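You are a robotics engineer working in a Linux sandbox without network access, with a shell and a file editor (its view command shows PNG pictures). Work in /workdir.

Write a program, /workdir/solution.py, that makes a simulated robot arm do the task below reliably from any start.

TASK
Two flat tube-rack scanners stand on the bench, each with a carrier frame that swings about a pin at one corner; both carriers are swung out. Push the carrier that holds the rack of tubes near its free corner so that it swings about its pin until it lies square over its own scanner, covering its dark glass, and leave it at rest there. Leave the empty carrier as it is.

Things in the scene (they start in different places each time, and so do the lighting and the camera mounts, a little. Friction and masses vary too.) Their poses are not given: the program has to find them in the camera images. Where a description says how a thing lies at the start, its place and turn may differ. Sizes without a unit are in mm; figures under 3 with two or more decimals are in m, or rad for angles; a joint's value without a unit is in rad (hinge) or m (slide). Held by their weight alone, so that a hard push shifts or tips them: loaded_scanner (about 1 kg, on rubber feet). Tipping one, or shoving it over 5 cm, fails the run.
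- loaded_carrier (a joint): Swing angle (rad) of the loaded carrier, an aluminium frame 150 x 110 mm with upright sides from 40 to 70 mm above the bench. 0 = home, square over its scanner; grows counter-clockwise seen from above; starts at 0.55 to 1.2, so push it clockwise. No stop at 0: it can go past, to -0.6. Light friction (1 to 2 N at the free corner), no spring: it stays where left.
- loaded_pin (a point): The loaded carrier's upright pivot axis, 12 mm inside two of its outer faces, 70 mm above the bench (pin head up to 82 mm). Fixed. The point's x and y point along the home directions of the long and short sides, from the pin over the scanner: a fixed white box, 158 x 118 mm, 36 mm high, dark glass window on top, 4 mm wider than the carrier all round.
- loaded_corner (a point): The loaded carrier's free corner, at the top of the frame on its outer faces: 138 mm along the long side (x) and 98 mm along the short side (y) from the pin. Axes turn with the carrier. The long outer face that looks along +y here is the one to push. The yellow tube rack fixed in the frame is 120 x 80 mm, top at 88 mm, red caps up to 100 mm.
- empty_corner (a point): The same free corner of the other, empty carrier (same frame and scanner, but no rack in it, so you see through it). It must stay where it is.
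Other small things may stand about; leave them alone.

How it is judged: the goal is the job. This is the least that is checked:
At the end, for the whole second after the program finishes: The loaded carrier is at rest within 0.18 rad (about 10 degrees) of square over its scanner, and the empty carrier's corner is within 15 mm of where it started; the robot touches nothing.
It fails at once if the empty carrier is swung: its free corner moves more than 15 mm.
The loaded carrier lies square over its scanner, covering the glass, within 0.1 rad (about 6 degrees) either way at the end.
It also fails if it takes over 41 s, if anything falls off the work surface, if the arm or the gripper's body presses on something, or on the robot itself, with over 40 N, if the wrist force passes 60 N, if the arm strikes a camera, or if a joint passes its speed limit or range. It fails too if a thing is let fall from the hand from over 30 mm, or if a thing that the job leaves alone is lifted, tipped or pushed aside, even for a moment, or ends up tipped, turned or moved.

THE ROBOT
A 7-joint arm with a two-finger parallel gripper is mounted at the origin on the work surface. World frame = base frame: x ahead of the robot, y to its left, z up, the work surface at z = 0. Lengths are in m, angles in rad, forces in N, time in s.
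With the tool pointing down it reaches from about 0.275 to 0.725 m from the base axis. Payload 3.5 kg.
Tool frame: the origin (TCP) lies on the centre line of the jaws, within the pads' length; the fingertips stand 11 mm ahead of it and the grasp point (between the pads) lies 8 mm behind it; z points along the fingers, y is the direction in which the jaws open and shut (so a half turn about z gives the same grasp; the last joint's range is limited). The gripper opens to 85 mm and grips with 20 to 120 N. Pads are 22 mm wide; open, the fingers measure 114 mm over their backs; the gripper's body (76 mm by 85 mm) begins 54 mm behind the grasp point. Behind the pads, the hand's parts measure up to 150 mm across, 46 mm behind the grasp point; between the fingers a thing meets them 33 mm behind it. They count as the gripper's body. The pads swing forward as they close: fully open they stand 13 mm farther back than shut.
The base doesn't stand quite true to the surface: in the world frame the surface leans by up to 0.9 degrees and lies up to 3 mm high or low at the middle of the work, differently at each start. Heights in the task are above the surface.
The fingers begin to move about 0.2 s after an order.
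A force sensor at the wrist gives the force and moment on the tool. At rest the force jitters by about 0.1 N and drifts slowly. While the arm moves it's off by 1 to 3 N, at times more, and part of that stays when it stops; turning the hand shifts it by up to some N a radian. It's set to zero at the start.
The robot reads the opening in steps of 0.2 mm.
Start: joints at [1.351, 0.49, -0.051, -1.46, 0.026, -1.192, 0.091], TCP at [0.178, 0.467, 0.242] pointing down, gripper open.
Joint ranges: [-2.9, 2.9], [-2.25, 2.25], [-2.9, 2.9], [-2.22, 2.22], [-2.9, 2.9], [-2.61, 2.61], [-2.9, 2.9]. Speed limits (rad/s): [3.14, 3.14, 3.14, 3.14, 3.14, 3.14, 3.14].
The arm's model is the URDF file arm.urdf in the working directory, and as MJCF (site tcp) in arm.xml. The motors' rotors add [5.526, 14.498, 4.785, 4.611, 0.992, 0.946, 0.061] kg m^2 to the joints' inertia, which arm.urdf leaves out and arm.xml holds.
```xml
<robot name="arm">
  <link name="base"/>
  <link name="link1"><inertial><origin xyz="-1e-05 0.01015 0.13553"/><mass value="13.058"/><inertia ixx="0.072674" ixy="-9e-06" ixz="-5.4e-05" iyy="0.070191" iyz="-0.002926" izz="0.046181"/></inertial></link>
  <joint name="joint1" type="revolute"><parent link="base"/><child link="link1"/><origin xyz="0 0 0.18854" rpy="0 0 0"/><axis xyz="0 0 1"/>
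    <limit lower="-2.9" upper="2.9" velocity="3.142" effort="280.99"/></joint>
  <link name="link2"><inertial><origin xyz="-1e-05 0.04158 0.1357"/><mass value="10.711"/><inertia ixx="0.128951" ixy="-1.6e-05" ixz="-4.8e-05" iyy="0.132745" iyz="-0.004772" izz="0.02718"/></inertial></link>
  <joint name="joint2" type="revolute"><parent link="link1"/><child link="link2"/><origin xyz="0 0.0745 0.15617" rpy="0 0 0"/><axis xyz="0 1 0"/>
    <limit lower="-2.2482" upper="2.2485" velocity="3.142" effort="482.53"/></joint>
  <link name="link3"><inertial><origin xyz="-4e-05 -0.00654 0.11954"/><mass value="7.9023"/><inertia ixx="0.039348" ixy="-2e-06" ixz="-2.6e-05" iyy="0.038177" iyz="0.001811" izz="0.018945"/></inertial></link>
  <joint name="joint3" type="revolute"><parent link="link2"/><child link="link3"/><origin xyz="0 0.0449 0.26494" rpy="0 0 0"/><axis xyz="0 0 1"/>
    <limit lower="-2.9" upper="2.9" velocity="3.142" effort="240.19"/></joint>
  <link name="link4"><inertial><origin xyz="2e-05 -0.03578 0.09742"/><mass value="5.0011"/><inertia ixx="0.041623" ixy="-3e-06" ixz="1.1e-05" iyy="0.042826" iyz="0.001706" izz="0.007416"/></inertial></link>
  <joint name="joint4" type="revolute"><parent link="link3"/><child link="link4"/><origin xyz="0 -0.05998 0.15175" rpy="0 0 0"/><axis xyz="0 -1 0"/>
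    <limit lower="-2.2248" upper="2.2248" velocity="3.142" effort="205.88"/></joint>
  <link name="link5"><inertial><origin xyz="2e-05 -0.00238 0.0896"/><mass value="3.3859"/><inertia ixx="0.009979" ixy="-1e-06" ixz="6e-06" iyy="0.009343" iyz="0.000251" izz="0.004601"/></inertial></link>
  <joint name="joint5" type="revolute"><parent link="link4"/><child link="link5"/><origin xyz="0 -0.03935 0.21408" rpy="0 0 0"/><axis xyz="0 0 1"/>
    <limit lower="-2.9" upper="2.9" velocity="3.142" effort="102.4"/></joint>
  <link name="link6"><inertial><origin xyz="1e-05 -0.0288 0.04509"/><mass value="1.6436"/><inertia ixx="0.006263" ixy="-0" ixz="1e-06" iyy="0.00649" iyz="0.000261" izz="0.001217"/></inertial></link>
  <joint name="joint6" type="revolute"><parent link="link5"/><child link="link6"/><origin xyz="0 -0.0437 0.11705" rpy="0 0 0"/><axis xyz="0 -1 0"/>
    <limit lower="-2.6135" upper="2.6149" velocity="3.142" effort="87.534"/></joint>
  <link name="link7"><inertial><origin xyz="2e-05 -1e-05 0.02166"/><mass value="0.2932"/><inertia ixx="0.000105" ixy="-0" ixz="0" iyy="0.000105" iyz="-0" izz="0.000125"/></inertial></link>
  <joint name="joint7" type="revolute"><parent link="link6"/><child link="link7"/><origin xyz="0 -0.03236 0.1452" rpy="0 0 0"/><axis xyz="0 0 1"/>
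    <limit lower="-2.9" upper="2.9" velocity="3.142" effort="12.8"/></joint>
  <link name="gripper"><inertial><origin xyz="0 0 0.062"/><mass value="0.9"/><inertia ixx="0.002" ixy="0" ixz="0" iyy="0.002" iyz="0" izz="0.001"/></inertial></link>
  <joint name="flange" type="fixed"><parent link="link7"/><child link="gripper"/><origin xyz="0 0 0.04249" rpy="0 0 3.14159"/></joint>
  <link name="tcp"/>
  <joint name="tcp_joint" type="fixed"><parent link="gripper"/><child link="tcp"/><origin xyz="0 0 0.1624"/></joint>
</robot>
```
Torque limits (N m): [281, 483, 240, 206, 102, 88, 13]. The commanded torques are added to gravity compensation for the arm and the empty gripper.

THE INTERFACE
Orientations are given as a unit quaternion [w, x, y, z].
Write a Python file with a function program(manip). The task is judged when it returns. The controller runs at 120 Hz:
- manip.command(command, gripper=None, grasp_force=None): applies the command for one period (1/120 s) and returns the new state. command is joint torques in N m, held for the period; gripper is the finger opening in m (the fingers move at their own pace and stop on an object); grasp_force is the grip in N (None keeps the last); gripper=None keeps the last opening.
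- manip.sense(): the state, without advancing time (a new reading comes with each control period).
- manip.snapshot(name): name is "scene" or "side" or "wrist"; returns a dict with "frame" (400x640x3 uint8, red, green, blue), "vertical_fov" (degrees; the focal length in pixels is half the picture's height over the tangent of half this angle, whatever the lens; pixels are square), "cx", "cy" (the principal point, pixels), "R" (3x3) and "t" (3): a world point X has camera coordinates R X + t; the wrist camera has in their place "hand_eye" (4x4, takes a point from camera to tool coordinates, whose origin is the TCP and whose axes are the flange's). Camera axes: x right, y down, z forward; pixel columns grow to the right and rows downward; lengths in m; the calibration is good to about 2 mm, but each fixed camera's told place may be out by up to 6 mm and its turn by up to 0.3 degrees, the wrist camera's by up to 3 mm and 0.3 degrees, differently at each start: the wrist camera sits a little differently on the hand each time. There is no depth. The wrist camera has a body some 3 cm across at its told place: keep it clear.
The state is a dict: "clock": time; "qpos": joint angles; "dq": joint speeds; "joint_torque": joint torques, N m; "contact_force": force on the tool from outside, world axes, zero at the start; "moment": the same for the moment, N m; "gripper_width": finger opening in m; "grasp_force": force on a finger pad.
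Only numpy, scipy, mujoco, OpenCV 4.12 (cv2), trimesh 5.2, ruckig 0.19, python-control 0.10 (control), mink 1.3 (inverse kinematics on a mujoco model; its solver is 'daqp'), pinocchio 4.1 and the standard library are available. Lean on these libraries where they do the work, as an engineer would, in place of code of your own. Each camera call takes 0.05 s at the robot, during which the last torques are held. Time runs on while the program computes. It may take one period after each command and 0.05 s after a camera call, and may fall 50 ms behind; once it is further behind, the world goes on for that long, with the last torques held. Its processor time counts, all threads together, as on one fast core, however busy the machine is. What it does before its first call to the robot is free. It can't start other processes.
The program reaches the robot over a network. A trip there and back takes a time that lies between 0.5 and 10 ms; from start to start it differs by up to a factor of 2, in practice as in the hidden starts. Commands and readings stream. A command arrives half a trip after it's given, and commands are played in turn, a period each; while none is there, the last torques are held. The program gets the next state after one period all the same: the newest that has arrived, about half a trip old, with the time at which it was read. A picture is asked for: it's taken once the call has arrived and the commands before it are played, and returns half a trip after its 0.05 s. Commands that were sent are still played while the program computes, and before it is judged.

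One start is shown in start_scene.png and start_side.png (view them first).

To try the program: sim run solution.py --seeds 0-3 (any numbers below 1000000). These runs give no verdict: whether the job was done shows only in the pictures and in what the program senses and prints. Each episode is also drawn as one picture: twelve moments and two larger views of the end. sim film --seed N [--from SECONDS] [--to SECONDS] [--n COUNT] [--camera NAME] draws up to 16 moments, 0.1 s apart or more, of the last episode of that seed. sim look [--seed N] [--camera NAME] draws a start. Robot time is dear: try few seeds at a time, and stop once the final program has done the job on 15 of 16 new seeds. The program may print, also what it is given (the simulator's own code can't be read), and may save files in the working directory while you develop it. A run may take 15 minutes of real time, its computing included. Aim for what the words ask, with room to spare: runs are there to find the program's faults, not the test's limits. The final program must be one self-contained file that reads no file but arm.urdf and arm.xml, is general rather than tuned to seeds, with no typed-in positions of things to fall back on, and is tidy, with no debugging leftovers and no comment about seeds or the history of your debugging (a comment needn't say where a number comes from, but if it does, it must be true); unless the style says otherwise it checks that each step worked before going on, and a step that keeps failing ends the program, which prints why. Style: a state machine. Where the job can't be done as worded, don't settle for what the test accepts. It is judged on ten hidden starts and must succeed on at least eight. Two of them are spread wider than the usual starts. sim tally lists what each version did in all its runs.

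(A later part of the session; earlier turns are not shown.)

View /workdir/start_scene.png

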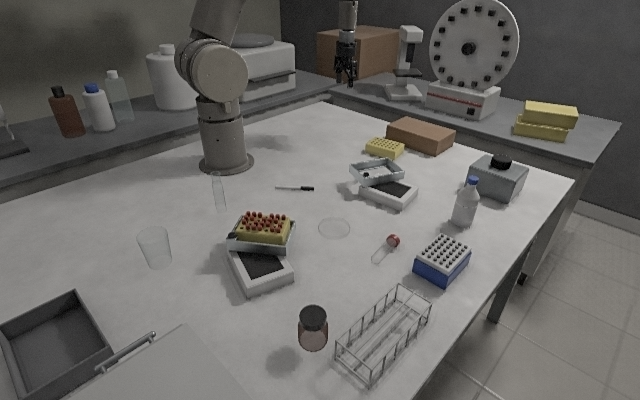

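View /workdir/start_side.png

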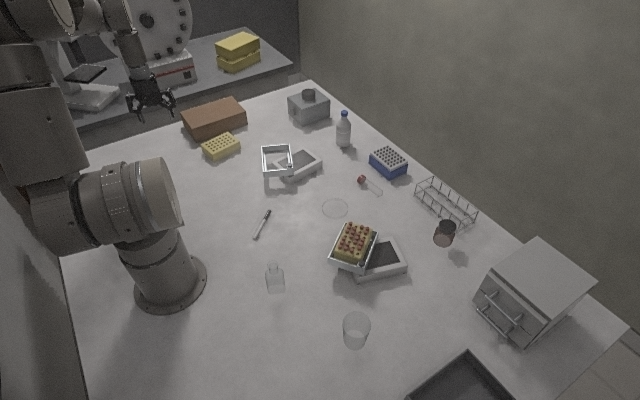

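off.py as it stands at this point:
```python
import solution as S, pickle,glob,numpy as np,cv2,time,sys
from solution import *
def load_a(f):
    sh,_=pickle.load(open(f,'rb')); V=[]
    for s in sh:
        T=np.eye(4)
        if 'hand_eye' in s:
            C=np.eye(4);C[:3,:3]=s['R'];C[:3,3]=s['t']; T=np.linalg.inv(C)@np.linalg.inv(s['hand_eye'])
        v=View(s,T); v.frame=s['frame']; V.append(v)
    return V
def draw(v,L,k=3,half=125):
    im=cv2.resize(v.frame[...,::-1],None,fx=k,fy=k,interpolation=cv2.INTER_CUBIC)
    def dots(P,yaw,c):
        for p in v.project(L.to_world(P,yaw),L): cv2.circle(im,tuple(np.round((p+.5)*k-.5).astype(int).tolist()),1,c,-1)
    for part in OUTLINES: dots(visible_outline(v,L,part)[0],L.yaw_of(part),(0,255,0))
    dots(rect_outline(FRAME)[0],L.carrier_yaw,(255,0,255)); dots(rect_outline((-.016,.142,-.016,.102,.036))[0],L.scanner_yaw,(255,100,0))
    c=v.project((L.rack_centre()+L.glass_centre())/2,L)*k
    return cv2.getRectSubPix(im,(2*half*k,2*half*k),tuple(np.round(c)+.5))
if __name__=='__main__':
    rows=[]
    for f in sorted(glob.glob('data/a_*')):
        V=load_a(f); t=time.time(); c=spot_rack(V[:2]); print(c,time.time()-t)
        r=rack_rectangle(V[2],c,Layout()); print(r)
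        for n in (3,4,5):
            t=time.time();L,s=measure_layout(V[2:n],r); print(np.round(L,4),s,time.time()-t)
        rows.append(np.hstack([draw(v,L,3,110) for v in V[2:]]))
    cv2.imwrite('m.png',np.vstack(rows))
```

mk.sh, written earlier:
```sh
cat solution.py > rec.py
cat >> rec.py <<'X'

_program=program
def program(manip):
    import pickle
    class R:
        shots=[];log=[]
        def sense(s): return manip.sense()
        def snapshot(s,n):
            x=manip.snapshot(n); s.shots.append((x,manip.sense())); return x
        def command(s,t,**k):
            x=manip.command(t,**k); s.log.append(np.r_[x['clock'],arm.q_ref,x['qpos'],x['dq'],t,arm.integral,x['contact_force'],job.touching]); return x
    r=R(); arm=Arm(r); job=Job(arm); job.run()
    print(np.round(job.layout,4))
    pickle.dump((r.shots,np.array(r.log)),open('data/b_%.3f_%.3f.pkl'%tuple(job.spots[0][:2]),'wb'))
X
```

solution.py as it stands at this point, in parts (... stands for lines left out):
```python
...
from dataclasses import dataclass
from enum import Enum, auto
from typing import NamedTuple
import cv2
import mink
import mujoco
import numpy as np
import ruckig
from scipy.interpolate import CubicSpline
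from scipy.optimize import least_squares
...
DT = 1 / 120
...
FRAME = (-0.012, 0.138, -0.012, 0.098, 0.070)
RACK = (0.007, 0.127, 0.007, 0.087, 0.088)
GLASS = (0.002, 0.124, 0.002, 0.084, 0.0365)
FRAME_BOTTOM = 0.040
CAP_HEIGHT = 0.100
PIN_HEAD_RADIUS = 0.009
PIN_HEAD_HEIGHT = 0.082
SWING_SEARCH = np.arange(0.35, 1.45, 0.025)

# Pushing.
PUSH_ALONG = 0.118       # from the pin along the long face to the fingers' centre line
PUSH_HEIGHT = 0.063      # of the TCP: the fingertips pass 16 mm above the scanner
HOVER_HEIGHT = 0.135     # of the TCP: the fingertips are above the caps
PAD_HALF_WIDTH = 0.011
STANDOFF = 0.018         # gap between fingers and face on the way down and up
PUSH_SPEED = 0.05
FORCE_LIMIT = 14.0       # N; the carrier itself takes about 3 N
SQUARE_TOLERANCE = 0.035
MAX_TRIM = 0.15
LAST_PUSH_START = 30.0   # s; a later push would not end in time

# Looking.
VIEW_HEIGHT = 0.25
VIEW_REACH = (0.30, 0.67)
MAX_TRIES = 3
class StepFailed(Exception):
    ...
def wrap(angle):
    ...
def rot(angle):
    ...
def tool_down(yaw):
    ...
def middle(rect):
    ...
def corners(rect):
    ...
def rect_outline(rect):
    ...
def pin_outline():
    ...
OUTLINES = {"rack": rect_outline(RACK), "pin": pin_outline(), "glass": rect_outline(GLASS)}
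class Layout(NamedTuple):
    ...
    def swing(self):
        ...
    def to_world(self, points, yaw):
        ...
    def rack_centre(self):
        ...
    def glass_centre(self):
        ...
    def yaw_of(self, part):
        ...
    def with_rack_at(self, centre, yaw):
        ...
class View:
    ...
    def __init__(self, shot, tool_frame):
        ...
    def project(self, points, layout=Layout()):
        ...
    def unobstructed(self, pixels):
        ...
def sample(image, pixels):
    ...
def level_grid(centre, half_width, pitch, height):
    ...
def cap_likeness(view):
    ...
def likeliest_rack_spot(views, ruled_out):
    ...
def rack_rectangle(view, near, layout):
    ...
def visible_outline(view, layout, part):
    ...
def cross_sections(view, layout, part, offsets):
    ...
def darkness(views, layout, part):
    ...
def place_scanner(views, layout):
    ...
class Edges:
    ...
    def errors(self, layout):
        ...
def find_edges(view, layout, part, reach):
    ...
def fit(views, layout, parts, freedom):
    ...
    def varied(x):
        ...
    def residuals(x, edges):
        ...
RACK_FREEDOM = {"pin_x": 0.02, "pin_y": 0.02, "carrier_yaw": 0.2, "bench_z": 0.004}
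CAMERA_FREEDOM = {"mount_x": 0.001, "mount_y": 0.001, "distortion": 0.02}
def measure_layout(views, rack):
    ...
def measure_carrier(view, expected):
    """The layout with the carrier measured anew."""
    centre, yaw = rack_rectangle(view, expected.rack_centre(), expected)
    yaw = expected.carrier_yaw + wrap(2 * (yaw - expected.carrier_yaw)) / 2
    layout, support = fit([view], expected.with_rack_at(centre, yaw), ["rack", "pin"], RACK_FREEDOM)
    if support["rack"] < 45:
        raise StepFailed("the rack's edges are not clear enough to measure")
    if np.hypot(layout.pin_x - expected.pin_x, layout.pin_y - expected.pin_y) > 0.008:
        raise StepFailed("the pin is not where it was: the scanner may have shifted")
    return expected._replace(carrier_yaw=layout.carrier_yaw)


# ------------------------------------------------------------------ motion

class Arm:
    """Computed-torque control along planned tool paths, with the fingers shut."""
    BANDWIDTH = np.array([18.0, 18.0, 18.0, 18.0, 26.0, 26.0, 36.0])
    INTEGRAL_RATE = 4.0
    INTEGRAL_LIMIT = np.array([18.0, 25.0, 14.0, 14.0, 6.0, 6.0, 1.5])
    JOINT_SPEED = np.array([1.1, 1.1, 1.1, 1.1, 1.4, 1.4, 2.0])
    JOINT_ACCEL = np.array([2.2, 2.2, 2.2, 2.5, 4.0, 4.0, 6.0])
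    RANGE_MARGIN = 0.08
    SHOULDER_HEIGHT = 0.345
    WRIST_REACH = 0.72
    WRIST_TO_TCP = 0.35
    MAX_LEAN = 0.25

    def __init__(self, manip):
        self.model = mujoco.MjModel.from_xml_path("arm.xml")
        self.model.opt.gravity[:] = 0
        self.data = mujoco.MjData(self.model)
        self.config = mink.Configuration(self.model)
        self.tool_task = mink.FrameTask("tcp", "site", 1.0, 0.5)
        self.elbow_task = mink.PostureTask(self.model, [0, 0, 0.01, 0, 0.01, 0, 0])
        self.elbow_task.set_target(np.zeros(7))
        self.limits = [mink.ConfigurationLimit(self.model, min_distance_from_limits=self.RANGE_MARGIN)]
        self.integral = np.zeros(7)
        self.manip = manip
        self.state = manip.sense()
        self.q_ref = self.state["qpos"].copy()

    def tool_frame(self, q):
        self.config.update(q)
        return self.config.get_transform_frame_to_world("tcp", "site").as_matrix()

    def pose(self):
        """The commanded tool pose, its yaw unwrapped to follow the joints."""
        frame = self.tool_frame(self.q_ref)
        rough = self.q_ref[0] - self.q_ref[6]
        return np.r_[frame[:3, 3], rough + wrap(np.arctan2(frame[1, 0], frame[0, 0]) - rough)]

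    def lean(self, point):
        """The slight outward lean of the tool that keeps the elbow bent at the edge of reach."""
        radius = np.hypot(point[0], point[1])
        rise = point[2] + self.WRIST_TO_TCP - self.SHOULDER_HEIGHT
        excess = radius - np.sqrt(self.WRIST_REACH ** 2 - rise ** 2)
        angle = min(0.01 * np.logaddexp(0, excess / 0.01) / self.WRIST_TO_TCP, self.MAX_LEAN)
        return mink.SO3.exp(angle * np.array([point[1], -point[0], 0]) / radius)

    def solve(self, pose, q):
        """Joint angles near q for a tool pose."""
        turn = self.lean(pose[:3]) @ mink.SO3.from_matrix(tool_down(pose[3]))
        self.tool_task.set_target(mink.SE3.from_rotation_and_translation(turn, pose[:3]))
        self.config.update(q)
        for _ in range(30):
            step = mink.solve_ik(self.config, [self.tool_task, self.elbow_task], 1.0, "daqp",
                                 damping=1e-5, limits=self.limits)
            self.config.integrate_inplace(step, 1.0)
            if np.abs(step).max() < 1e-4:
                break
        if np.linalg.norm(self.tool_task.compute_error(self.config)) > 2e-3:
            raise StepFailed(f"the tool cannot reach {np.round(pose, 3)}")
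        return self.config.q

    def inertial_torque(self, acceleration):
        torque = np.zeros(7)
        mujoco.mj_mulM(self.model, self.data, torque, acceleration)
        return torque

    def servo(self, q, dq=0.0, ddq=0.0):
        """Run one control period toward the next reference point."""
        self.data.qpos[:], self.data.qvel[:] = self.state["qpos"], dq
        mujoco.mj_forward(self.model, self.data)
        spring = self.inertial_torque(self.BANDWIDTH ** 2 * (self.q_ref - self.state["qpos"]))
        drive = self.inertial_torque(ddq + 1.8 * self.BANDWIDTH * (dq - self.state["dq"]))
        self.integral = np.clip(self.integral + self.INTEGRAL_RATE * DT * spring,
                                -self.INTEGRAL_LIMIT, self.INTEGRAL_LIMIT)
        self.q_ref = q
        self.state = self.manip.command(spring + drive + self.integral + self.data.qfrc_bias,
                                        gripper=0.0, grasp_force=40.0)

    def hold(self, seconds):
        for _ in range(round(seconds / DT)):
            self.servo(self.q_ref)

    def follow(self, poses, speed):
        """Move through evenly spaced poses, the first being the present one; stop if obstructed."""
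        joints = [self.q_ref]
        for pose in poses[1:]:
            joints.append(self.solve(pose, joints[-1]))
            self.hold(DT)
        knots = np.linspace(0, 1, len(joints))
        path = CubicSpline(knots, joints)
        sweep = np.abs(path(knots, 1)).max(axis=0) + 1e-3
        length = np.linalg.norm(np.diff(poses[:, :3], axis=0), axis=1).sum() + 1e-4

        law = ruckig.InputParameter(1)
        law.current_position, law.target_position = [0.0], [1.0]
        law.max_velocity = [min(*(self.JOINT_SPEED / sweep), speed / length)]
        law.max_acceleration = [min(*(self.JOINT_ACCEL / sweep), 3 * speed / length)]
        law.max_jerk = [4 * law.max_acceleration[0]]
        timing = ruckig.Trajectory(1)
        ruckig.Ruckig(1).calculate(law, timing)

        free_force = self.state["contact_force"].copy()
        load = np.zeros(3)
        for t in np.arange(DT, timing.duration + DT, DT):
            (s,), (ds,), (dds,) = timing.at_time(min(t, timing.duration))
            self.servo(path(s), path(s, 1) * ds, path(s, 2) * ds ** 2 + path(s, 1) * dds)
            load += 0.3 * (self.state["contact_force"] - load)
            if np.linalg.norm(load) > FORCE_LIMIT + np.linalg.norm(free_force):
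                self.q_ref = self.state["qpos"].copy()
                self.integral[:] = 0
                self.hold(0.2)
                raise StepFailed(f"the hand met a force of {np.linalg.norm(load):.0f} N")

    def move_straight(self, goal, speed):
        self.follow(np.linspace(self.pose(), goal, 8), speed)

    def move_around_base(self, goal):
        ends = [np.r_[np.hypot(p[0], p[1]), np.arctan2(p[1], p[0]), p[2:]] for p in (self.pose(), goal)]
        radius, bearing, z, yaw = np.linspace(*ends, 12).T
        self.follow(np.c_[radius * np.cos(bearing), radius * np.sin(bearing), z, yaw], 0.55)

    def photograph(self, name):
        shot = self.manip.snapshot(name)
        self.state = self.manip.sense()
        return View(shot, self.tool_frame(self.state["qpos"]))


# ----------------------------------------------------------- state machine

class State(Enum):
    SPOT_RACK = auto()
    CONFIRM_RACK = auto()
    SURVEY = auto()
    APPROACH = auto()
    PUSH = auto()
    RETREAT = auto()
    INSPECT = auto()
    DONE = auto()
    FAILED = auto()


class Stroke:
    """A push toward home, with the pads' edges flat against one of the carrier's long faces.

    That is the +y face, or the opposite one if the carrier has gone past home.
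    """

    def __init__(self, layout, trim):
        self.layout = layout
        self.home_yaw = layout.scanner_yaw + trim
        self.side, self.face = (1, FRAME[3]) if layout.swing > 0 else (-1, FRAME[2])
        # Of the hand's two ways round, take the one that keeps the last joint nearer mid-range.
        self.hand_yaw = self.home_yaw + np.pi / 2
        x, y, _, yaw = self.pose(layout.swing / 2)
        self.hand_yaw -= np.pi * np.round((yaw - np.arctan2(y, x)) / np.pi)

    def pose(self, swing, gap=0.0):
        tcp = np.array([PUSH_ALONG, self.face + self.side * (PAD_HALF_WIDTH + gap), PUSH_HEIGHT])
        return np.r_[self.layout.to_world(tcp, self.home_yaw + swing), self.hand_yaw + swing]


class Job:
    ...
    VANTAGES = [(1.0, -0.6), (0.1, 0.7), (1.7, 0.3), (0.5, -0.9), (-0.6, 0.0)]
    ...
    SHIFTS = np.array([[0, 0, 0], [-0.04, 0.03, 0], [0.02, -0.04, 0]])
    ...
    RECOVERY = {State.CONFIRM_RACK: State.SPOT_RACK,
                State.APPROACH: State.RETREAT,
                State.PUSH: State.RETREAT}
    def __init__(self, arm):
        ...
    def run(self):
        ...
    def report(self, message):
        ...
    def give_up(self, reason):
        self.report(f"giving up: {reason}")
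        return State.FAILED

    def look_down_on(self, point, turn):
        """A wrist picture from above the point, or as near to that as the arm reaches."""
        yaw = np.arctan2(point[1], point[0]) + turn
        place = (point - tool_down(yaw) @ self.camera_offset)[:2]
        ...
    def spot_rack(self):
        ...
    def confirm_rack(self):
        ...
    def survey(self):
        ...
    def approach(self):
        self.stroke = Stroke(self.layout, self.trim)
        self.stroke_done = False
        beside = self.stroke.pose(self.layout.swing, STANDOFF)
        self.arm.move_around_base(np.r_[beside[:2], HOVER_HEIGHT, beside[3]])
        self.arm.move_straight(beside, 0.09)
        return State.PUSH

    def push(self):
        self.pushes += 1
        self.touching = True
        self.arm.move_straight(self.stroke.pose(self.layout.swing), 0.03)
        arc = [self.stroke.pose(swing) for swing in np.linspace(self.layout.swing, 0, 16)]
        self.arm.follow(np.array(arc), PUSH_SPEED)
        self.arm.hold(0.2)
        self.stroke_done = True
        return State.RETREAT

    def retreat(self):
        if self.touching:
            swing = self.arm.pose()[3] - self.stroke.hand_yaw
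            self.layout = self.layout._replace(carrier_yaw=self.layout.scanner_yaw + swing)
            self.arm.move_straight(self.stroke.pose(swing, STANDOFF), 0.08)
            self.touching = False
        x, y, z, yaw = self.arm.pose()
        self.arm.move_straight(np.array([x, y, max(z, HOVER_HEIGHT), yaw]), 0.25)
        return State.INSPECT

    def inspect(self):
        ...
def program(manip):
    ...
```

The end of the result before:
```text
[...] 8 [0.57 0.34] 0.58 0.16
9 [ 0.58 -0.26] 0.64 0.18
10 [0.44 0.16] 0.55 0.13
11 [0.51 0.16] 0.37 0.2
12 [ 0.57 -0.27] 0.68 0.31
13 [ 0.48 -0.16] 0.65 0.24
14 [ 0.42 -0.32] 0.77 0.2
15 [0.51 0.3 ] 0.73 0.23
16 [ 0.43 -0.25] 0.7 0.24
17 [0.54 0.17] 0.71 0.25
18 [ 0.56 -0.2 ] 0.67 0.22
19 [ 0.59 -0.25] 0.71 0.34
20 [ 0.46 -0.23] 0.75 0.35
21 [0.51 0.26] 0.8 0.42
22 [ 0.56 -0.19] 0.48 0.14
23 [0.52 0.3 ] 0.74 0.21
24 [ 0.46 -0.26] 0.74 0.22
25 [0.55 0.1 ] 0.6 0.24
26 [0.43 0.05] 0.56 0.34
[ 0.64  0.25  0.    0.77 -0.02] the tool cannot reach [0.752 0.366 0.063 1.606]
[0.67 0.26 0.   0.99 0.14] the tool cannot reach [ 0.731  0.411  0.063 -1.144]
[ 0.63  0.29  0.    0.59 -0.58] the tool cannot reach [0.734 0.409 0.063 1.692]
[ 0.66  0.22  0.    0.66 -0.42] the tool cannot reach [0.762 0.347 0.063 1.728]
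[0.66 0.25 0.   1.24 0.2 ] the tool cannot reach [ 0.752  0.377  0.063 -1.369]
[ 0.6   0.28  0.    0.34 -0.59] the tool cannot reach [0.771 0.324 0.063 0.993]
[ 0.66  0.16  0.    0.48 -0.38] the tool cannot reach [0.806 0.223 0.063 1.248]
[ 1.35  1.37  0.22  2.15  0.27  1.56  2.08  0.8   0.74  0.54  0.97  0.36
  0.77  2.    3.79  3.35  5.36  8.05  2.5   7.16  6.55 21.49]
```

```bash
cd /workdir; sh mk.sh; sim run rec.py --seeds 4-6; cat > ana.py <<'E'
from off import *
import os,matplotlib.pyplot as plt
class M:
    def sense(s): return dict(qpos=np.zeros(7))
A=Arm(M())
def load(f):
    sh,L=pickle.load(open(f,'rb')); V=[]
    for s,st in sh:
        v=View(s,A.tool_frame(st['qpos'])); v.frame=s['frame']; v.t=st['clock']; V.append(v)
    return V,L
if __name__=='__main__':
    F=sorted(glob.glob('data/b_*'),key=os.path.getmtime)[-int(sys.argv[1]):]
    rows=[]; fig,ax=plt.subplots(len(F),2,figsize=(18,3*len(F)),squeeze=False)
    for k,f in enumerate(F):
        V,G=load(f); tp=G[G[:,-1]>0,0][0]; W=[v for v in V[3:] if v.t<tp]
        r=rack_rectangle(W[0],likeliest_rack_spot(V[1:3],[]),Layout()); L,s=measure_layout(W,r)
        E=measure_carrier(V[-1],L); L2,s2=fit([V[-1]],E,['rack','pin'],RACK_FREEDOM)
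        print(f,np.round(L,4),[int(x) for x in s.values()],round(E.swing,3),(np.array(L2[:3])-L[:3]).round(4),s2['rack'])
        rows.append(np.hstack([draw(v,L,2,120) for v in W[:3]]+[draw(V[-1],E,2,120)]))
        e=np.array([A.tool_frame(g[1:8])[:3,3]-A.tool_frame(g[8:15])[:3,3] for g in G])
        ax[k,0].plot(G[:,0],e*1000); ax[k,1].plot(G[:,0],G[:,36:40])
    cv2.imwrite('m.png',np.vstack(rows)); plt.tight_layout(); plt.savefig('l.png')
E
python ana.py 3
```

View /workdir/m.png

View /workdir/l.png

```text
seed 4: ran (19.1 s, 0.25 s of it while the program computed)
  peaks (forces smoothed over 0.04 s; joint_speed as a share of its limit): {'wrist_N': 5.76, 'joint_speed': 0.64}
  printed:
      6.2 s  pin at (0.603, 0.047), carrier swung out 0.903 rad
     17.6 s  carrier is -0.001 rad from square
    [ 6.032e-01  4.700e-02 -4.000e-03 -3.541e-01 -3.532e-01  1.000e-03
     -6.000e-04  2.100e-03]
seed 5: ran (20.89 s, 0.24 s of it while the program computed)
  peaks (forces smoothed over 0.04 s; joint_speed as a share of its limit): {'wrist_N': 5.72, 'joint_speed': 0.63}
  printed:
      7.1 s  pin at (0.558, -0.394), carrier swung out 1.187 rad
     19.4 s  carrier is +0.026 rad from square
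    [ 0.5577 -0.394  -0.0094 -0.1939 -0.2202 -0.0009 -0.0021  0.0055]
seed 6: ran (18.27 s, 0.25 s of it while the program computed)
  peaks (forces smoothed over 0.04 s; joint_speed as a share of its limit): {'wrist_N': 2.51, 'joint_speed': 0.64}
  printed:
      6.0 s  pin at (0.459, 0.174), carrier swung out 0.619 rad
     16.8 s  carrier is +0.000 rad from square
    [ 4.592e-01  1.744e-01  4.300e-03  5.131e-01  5.128e-01  1.500e-03
     -1.700e-03 -4.000e-04]
seed 4 drawn, picture: /workdir/pics/film_6_4.png
seed 5 drawn, picture: /workdir/pics/film_6_5.png
seed 6 drawn, picture: /workdir/pics/film_6_6.png
3 run
data/b_0.632_0.116.pkl [ 6.032e-01  4.700e-02 -4.000e-03  5.494e-01 -3.532e-01  1.000e-03
 -6.000e-04  2.100e-03] [306, 44, 186] -0.001 [-0.0016  0.0005  0.0007] 120
data/b_0.452_0.260.pkl [ 4.5920e-01  1.7440e-01  4.3000e-03  1.1319e+00  5.1280e-01  1.5000e-03
 -1.7000e-03 -4.0000e-04] [317, 36, 133] 0.001 [-0.0005 -0.0005  0.0001] 119
data/b_0.560_-0.316.pkl [ 5.577e-01 -3.940e-01 -9.400e-03  9.665e-01 -2.202e-01 -9.000e-04
 -2.100e-03  5.500e-03] [291, 44, 183] 0.026 [-0.0008 -0.0039  0.0021] 120
```

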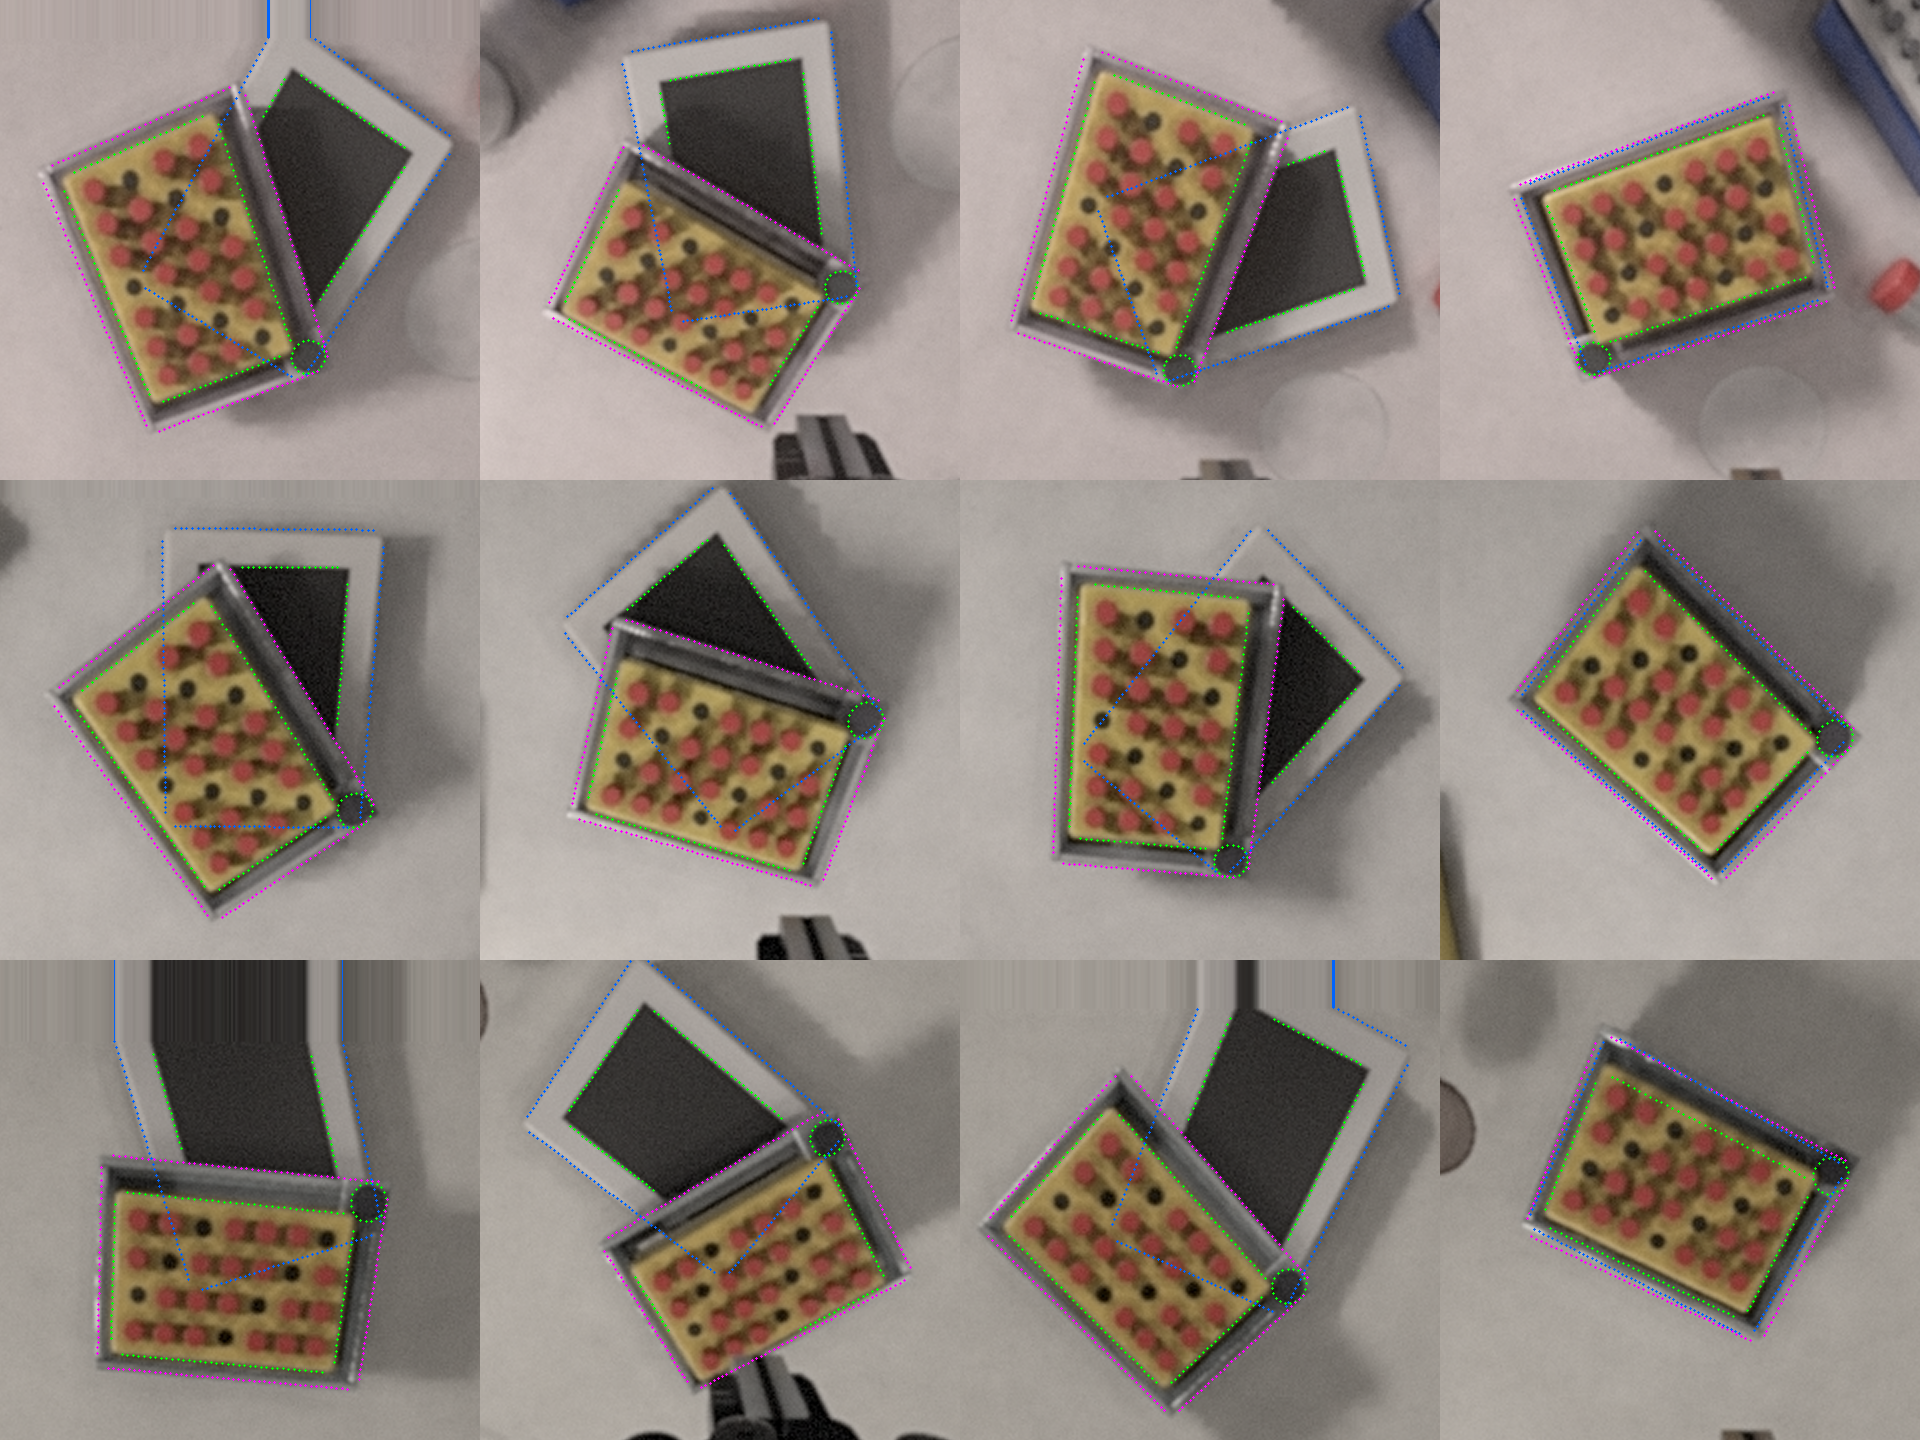

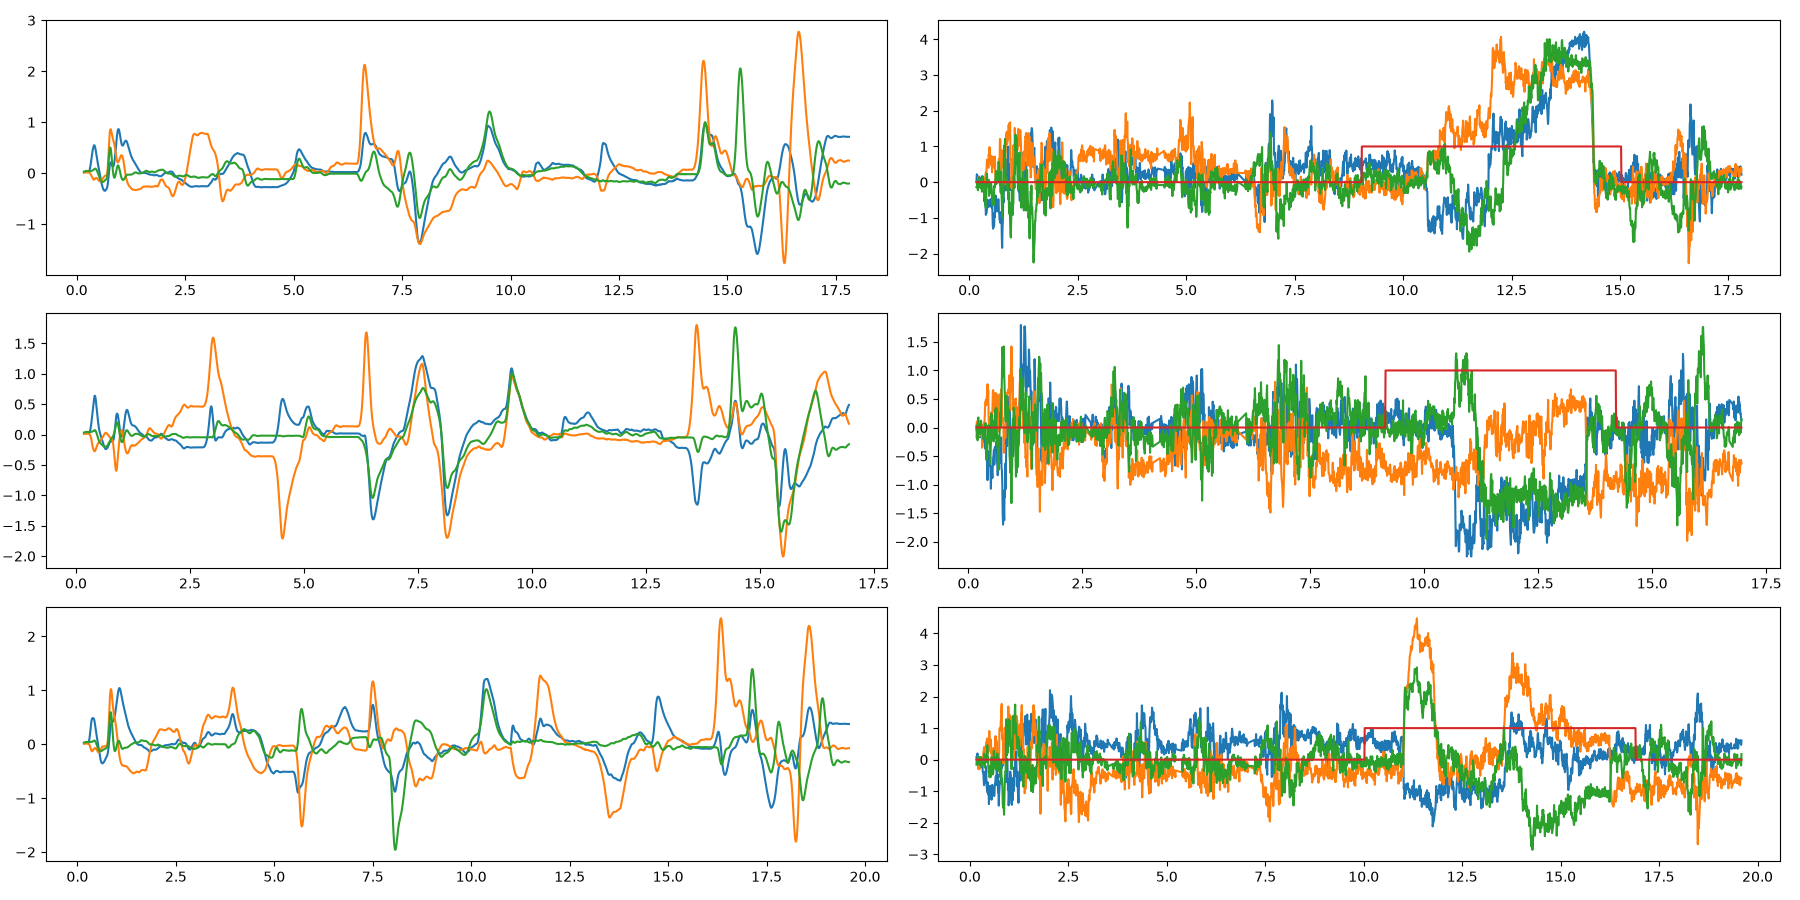

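```bash
cd /workdir; python - <<'E'
s=open('solution.py').read()
def rep(a,b):
    global s
    assert s.count(a)==1,a
    s=s.replace(a,b)
rep("PUSH_ALONG = 0.118       # from the pin along the long face to the fingers' centre line\n",
"PUSH_ALONG = 0.123       # from the pin along the long face to the fingers, at home\nPUSH_SLIDE = 0.013       # m/rad that the pads slide toward the corner as they push\n")
rep('''        tcp = np.array([PUSH_ALONG, self.face''','''        along = PUSH_ALONG - PUSH_SLIDE * abs(swing)
        tcp = np.array([along, self.face''')
rep('''has gone past home.
''','''has gone past home. The pads
    slide outward a little, so that their friction helps the swing and does not load the pin.
''')
open('solution.py','w').write(s)
s=open('mk.sh').read()
rep("    print(np.round(job.layout,4))\n","    r.snapshot('scene'); r.snapshot('side')\n")
open('mk.sh','w').write(s)
s=open('ana.py').read()
rep("V,G=load(f);","V,G=load(f); Z=V[-2:]; V=V[:-2];")
rep("        e=np.array","""        ims=[]
        for a,b in zip(V[1:3],Z):
            c=tuple(np.round(b.project(E.glass_centre()))+.5); ims.append(cv2.resize(cv2.getRectSubPix(b.frame[...,::-1].copy(),(100,100),c),None,fx=4,fy=4,interpolation=cv2.INTER_CUBIC))
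            ims.append(cv2.cvtColor(np.clip(128+250*(b.brightness-a.brightness),0,255).astype(np.uint8)[:,80:600],cv2.COLOR_GRAY2BGR))
        rows2.append(np.hstack(ims))
        e=np.array""")
rep("rows=[];","rows=[]; rows2=[]; np.set_printoptions(suppress=True,linewidth=200);")
rep("plt.tight_layout()","cv2.imwrite('d.png',np.vstack(rows2)); plt.tight_layout()")
open('ana.py','w').write(s)
E
sh mk.sh; sim run rec.py --seeds 4-5;  sim run rec.py --seeds 22; python ana.py 3
```

View /workdir/d.png

View /workdir/l.png

```text
seed 4: ran (19.31 s, 0.19 s of it while the program computed)
  peaks (forces smoothed over 0.04 s; joint_speed as a share of its limit): {'wrist_N': 2.03, 'joint_speed': 0.64}
  printed:
      6.2 s  pin at (0.603, 0.047), carrier swung out 0.902 rad
     17.7 s  carrier is -0.006 rad from square
seed 5: ran (21.13 s, 0.19 s of it while the program computed)
  peaks (forces smoothed over 0.04 s; joint_speed as a share of its limit): {'wrist_N': 5.72, 'joint_speed': 0.63}
  printed:
      7.1 s  pin at (0.558, -0.394), carrier swung out 1.186 rad
     19.5 s  carrier is +0.001 rad from square
seed 4 drawn, picture: /workdir/pics/film_8_4.png
seed 5 drawn, picture: /workdir/pics/film_8_5.png
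2 run
seed 22: ran (19.63 s, 0.22 s of it while the program computed)
  peaks (forces smoothed over 0.04 s; joint_speed as a share of its limit): {'wrist_N': 2.49, 'joint_speed': 0.64}
  printed:
      6.7 s  pin at (0.611, -0.220), carrier swung out 0.906 rad
     18.0 s  carrier is +0.005 rad from square
seed 22 drawn, picture: /workdir/pics/film_9_22.png
1 run
data/b_0.632_0.116.pkl [ 0.6031  0.047  -0.004   0.5494 -0.3525  0.0009 -0.0006  0.0035] [306, 46, 186] -0.007 [-0.0011  0.0008  0.0003] 120
data/b_0.560_-0.316.pkl [ 0.5577 -0.3941 -0.0095  0.9655 -0.22   -0.0009 -0.002   0.0062] [290, 42, 183] 0.0 [-0.0002 -0.0011  0.0016] 120
data/b_0.560_-0.166.pkl [ 0.6114 -0.2205 -0.0048  1.6234  0.7179  0.0014 -0.0015  0.0047] [323, 39, 164] 0.004 [ 0.0001 -0.0006 -0.0009] 119
```

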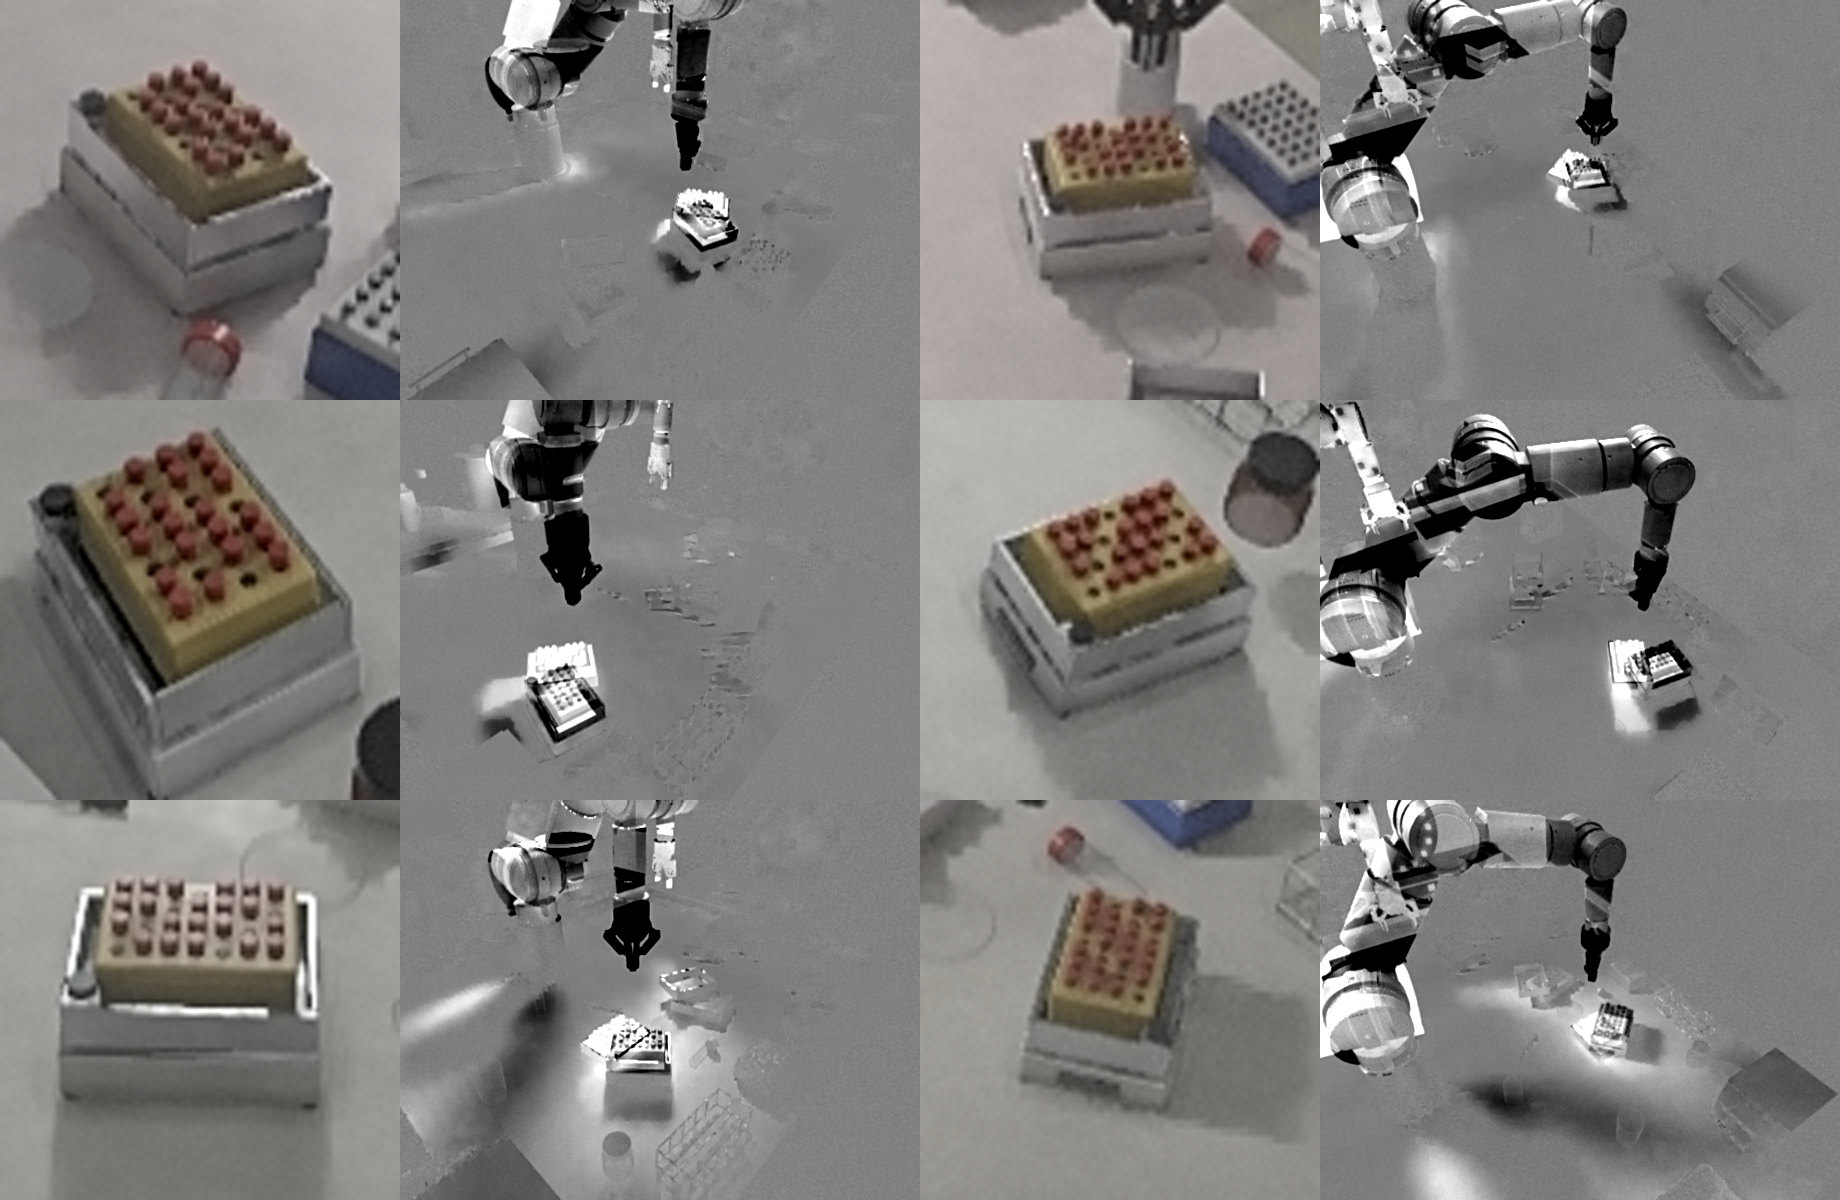

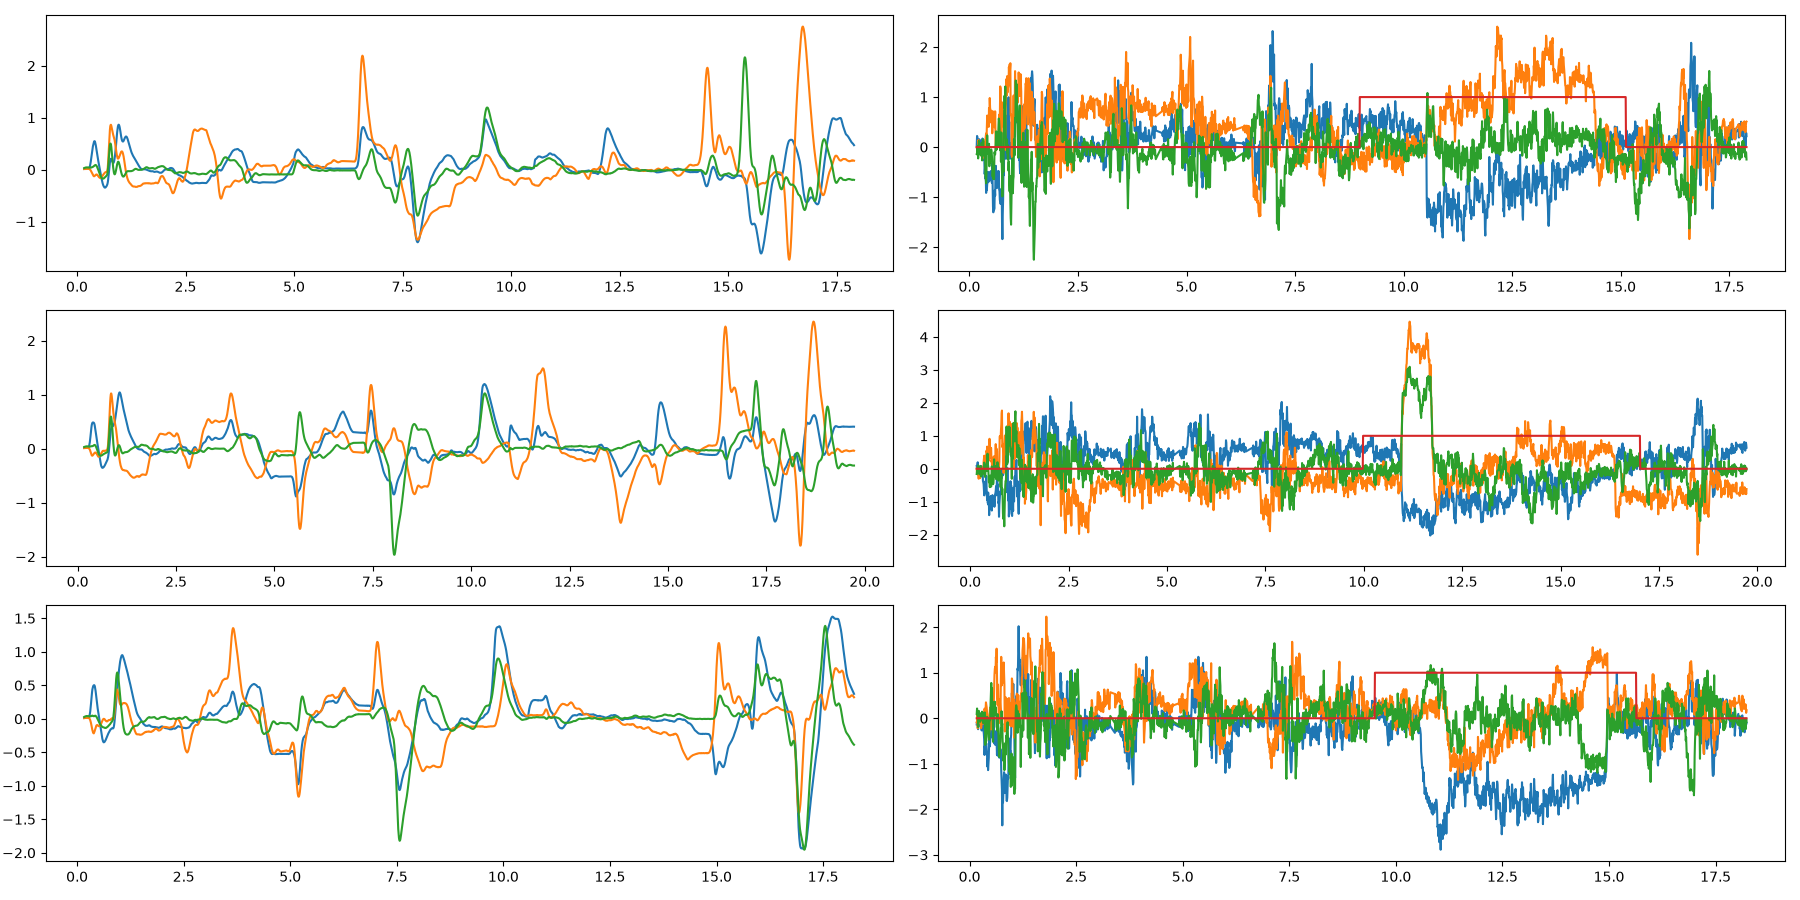

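```bash
cd /workdir; python - <<'E'
s=open('solution.py').read()
def rep(a,b):
    global s
    assert s.count(a)==1,a
    s=s.replace(a,b)
rep("STANDOFF = 0.018         # gap between fingers and face on the way down and up\n",
    "RUN_UP = 0.16            # angle between fingers and face on the way down and up\n")
rep("FORCE_LIMIT = 14.0       # N; the carrier itself takes about 3 N","FORCE_LIMIT = 12.0       # N; the carrier itself takes about 2 N")
rep('''        self.side, self.face = (1, FRAME[3]) if layout.swing > 0 else (-1, FRAME[2])
''','''        if layout.swing > 0:
            self.across, self.run_up = FRAME[3] + PAD_HALF_WIDTH, RUN_UP
        else:
            self.across, self.run_up = FRAME[2] - PAD_HALF_WIDTH, -RUN_UP
        self.start = layout.swing + self.run_up
''')
a=s.index("    def pose(self, swing, gap"); b=s.index("        return np.r_[self.layout.to_world(tcp")
s=s[:a]+'''    def pose(self, swing):
        """The tool pose that just touches a carrier at this swing."""
        tcp = np.array([PUSH_ALONG - PUSH_SLIDE * abs(swing), self.across, PUSH_HEIGHT])
'''+s[b:]
rep("self.stroke.pose(self.layout.swing, STANDOFF)","self.stroke.pose(self.stroke.start)")
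rep("        self.arm.move_straight(self.stroke.pose(self.layout.swing), 0.03)\n","")
rep("np.linspace(self.layout.swing, 0, 16)","np.linspace(self.stroke.start, 0, 16)")
rep("self.stroke.pose(swing, STANDOFF)","self.stroke.pose(swing + self.stroke.run_up)")
rep("PUSH_SPEED = 0.05\n","PUSH_SPEED = 0.045\n")
rep('''        self.report(f"giving up: {reason}")
''','''        self.report(f"giving up: {reason}")
        if self.stroke:
            try:
                self.retreat()
            except StepFailed as trouble:
                self.report(f"could not back away: {trouble}")
''')
rep("HOVER_HEIGHT = 0.135 ","HOVER_HEIGHT = 0.145 ")
open('solution.py','w').write(s)
E
sh mk.sh; sed 's/job.run()/job.trim=0.12; job.run()/' rec.py > under.py; sed 's/job.run()/job.trim=-0.12; job.run()/' rec.py > over.py
sim run under.py --seeds 5; sim run over.py --seeds 26; python ana.py 2
```

View /workdir/l.png

```text
seed 5: ran (29.29 s, 0.24 s of it while the program computed)
  peaks (forces smoothed over 0.04 s; joint_speed as a share of its limit): {'wrist_N': 3.28, 'joint_speed': 0.63}
  printed:
      7.1 s  pin at (0.558, -0.394), carrier swung out 1.187 rad
     19.6 s  carrier is +0.110 rad from square
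     27.7 s  carrier is +0.006 rad from square
seed 5 drawn, picture: /workdir/pics/film_10_5.png
1 run
seed 26: ran (26.87 s, 0.2 s of it while the program computed)
  peaks (forces smoothed over 0.04 s; joint_speed as a share of its limit): {'wrist_N': 2.5, 'joint_speed': 0.64}
  printed:
      6.3 s  pin at (0.433, -0.023), carrier swung out 0.648 rad
     17.1 s  carrier is -0.128 rad from square
     25.3 s  carrier is -0.002 rad from square
seed 26 drawn, picture: /workdir/pics/film_11_26.png
1 run
data/b_0.560_-0.316.pkl [ 0.5577 -0.394  -0.0094  0.9665 -0.2202 -0.0009 -0.0021  0.0055] [291, 44, 183] 0.007 [-0.0013  0.      0.0015] 120
data/b_0.434_0.050.pkl [ 0.4333 -0.0231 -0.0051  0.977   0.329   0.004   0.      0.0202] [316, 42, 139] -0.001 [-0.0007 -0.0001  0.0005] 120
```

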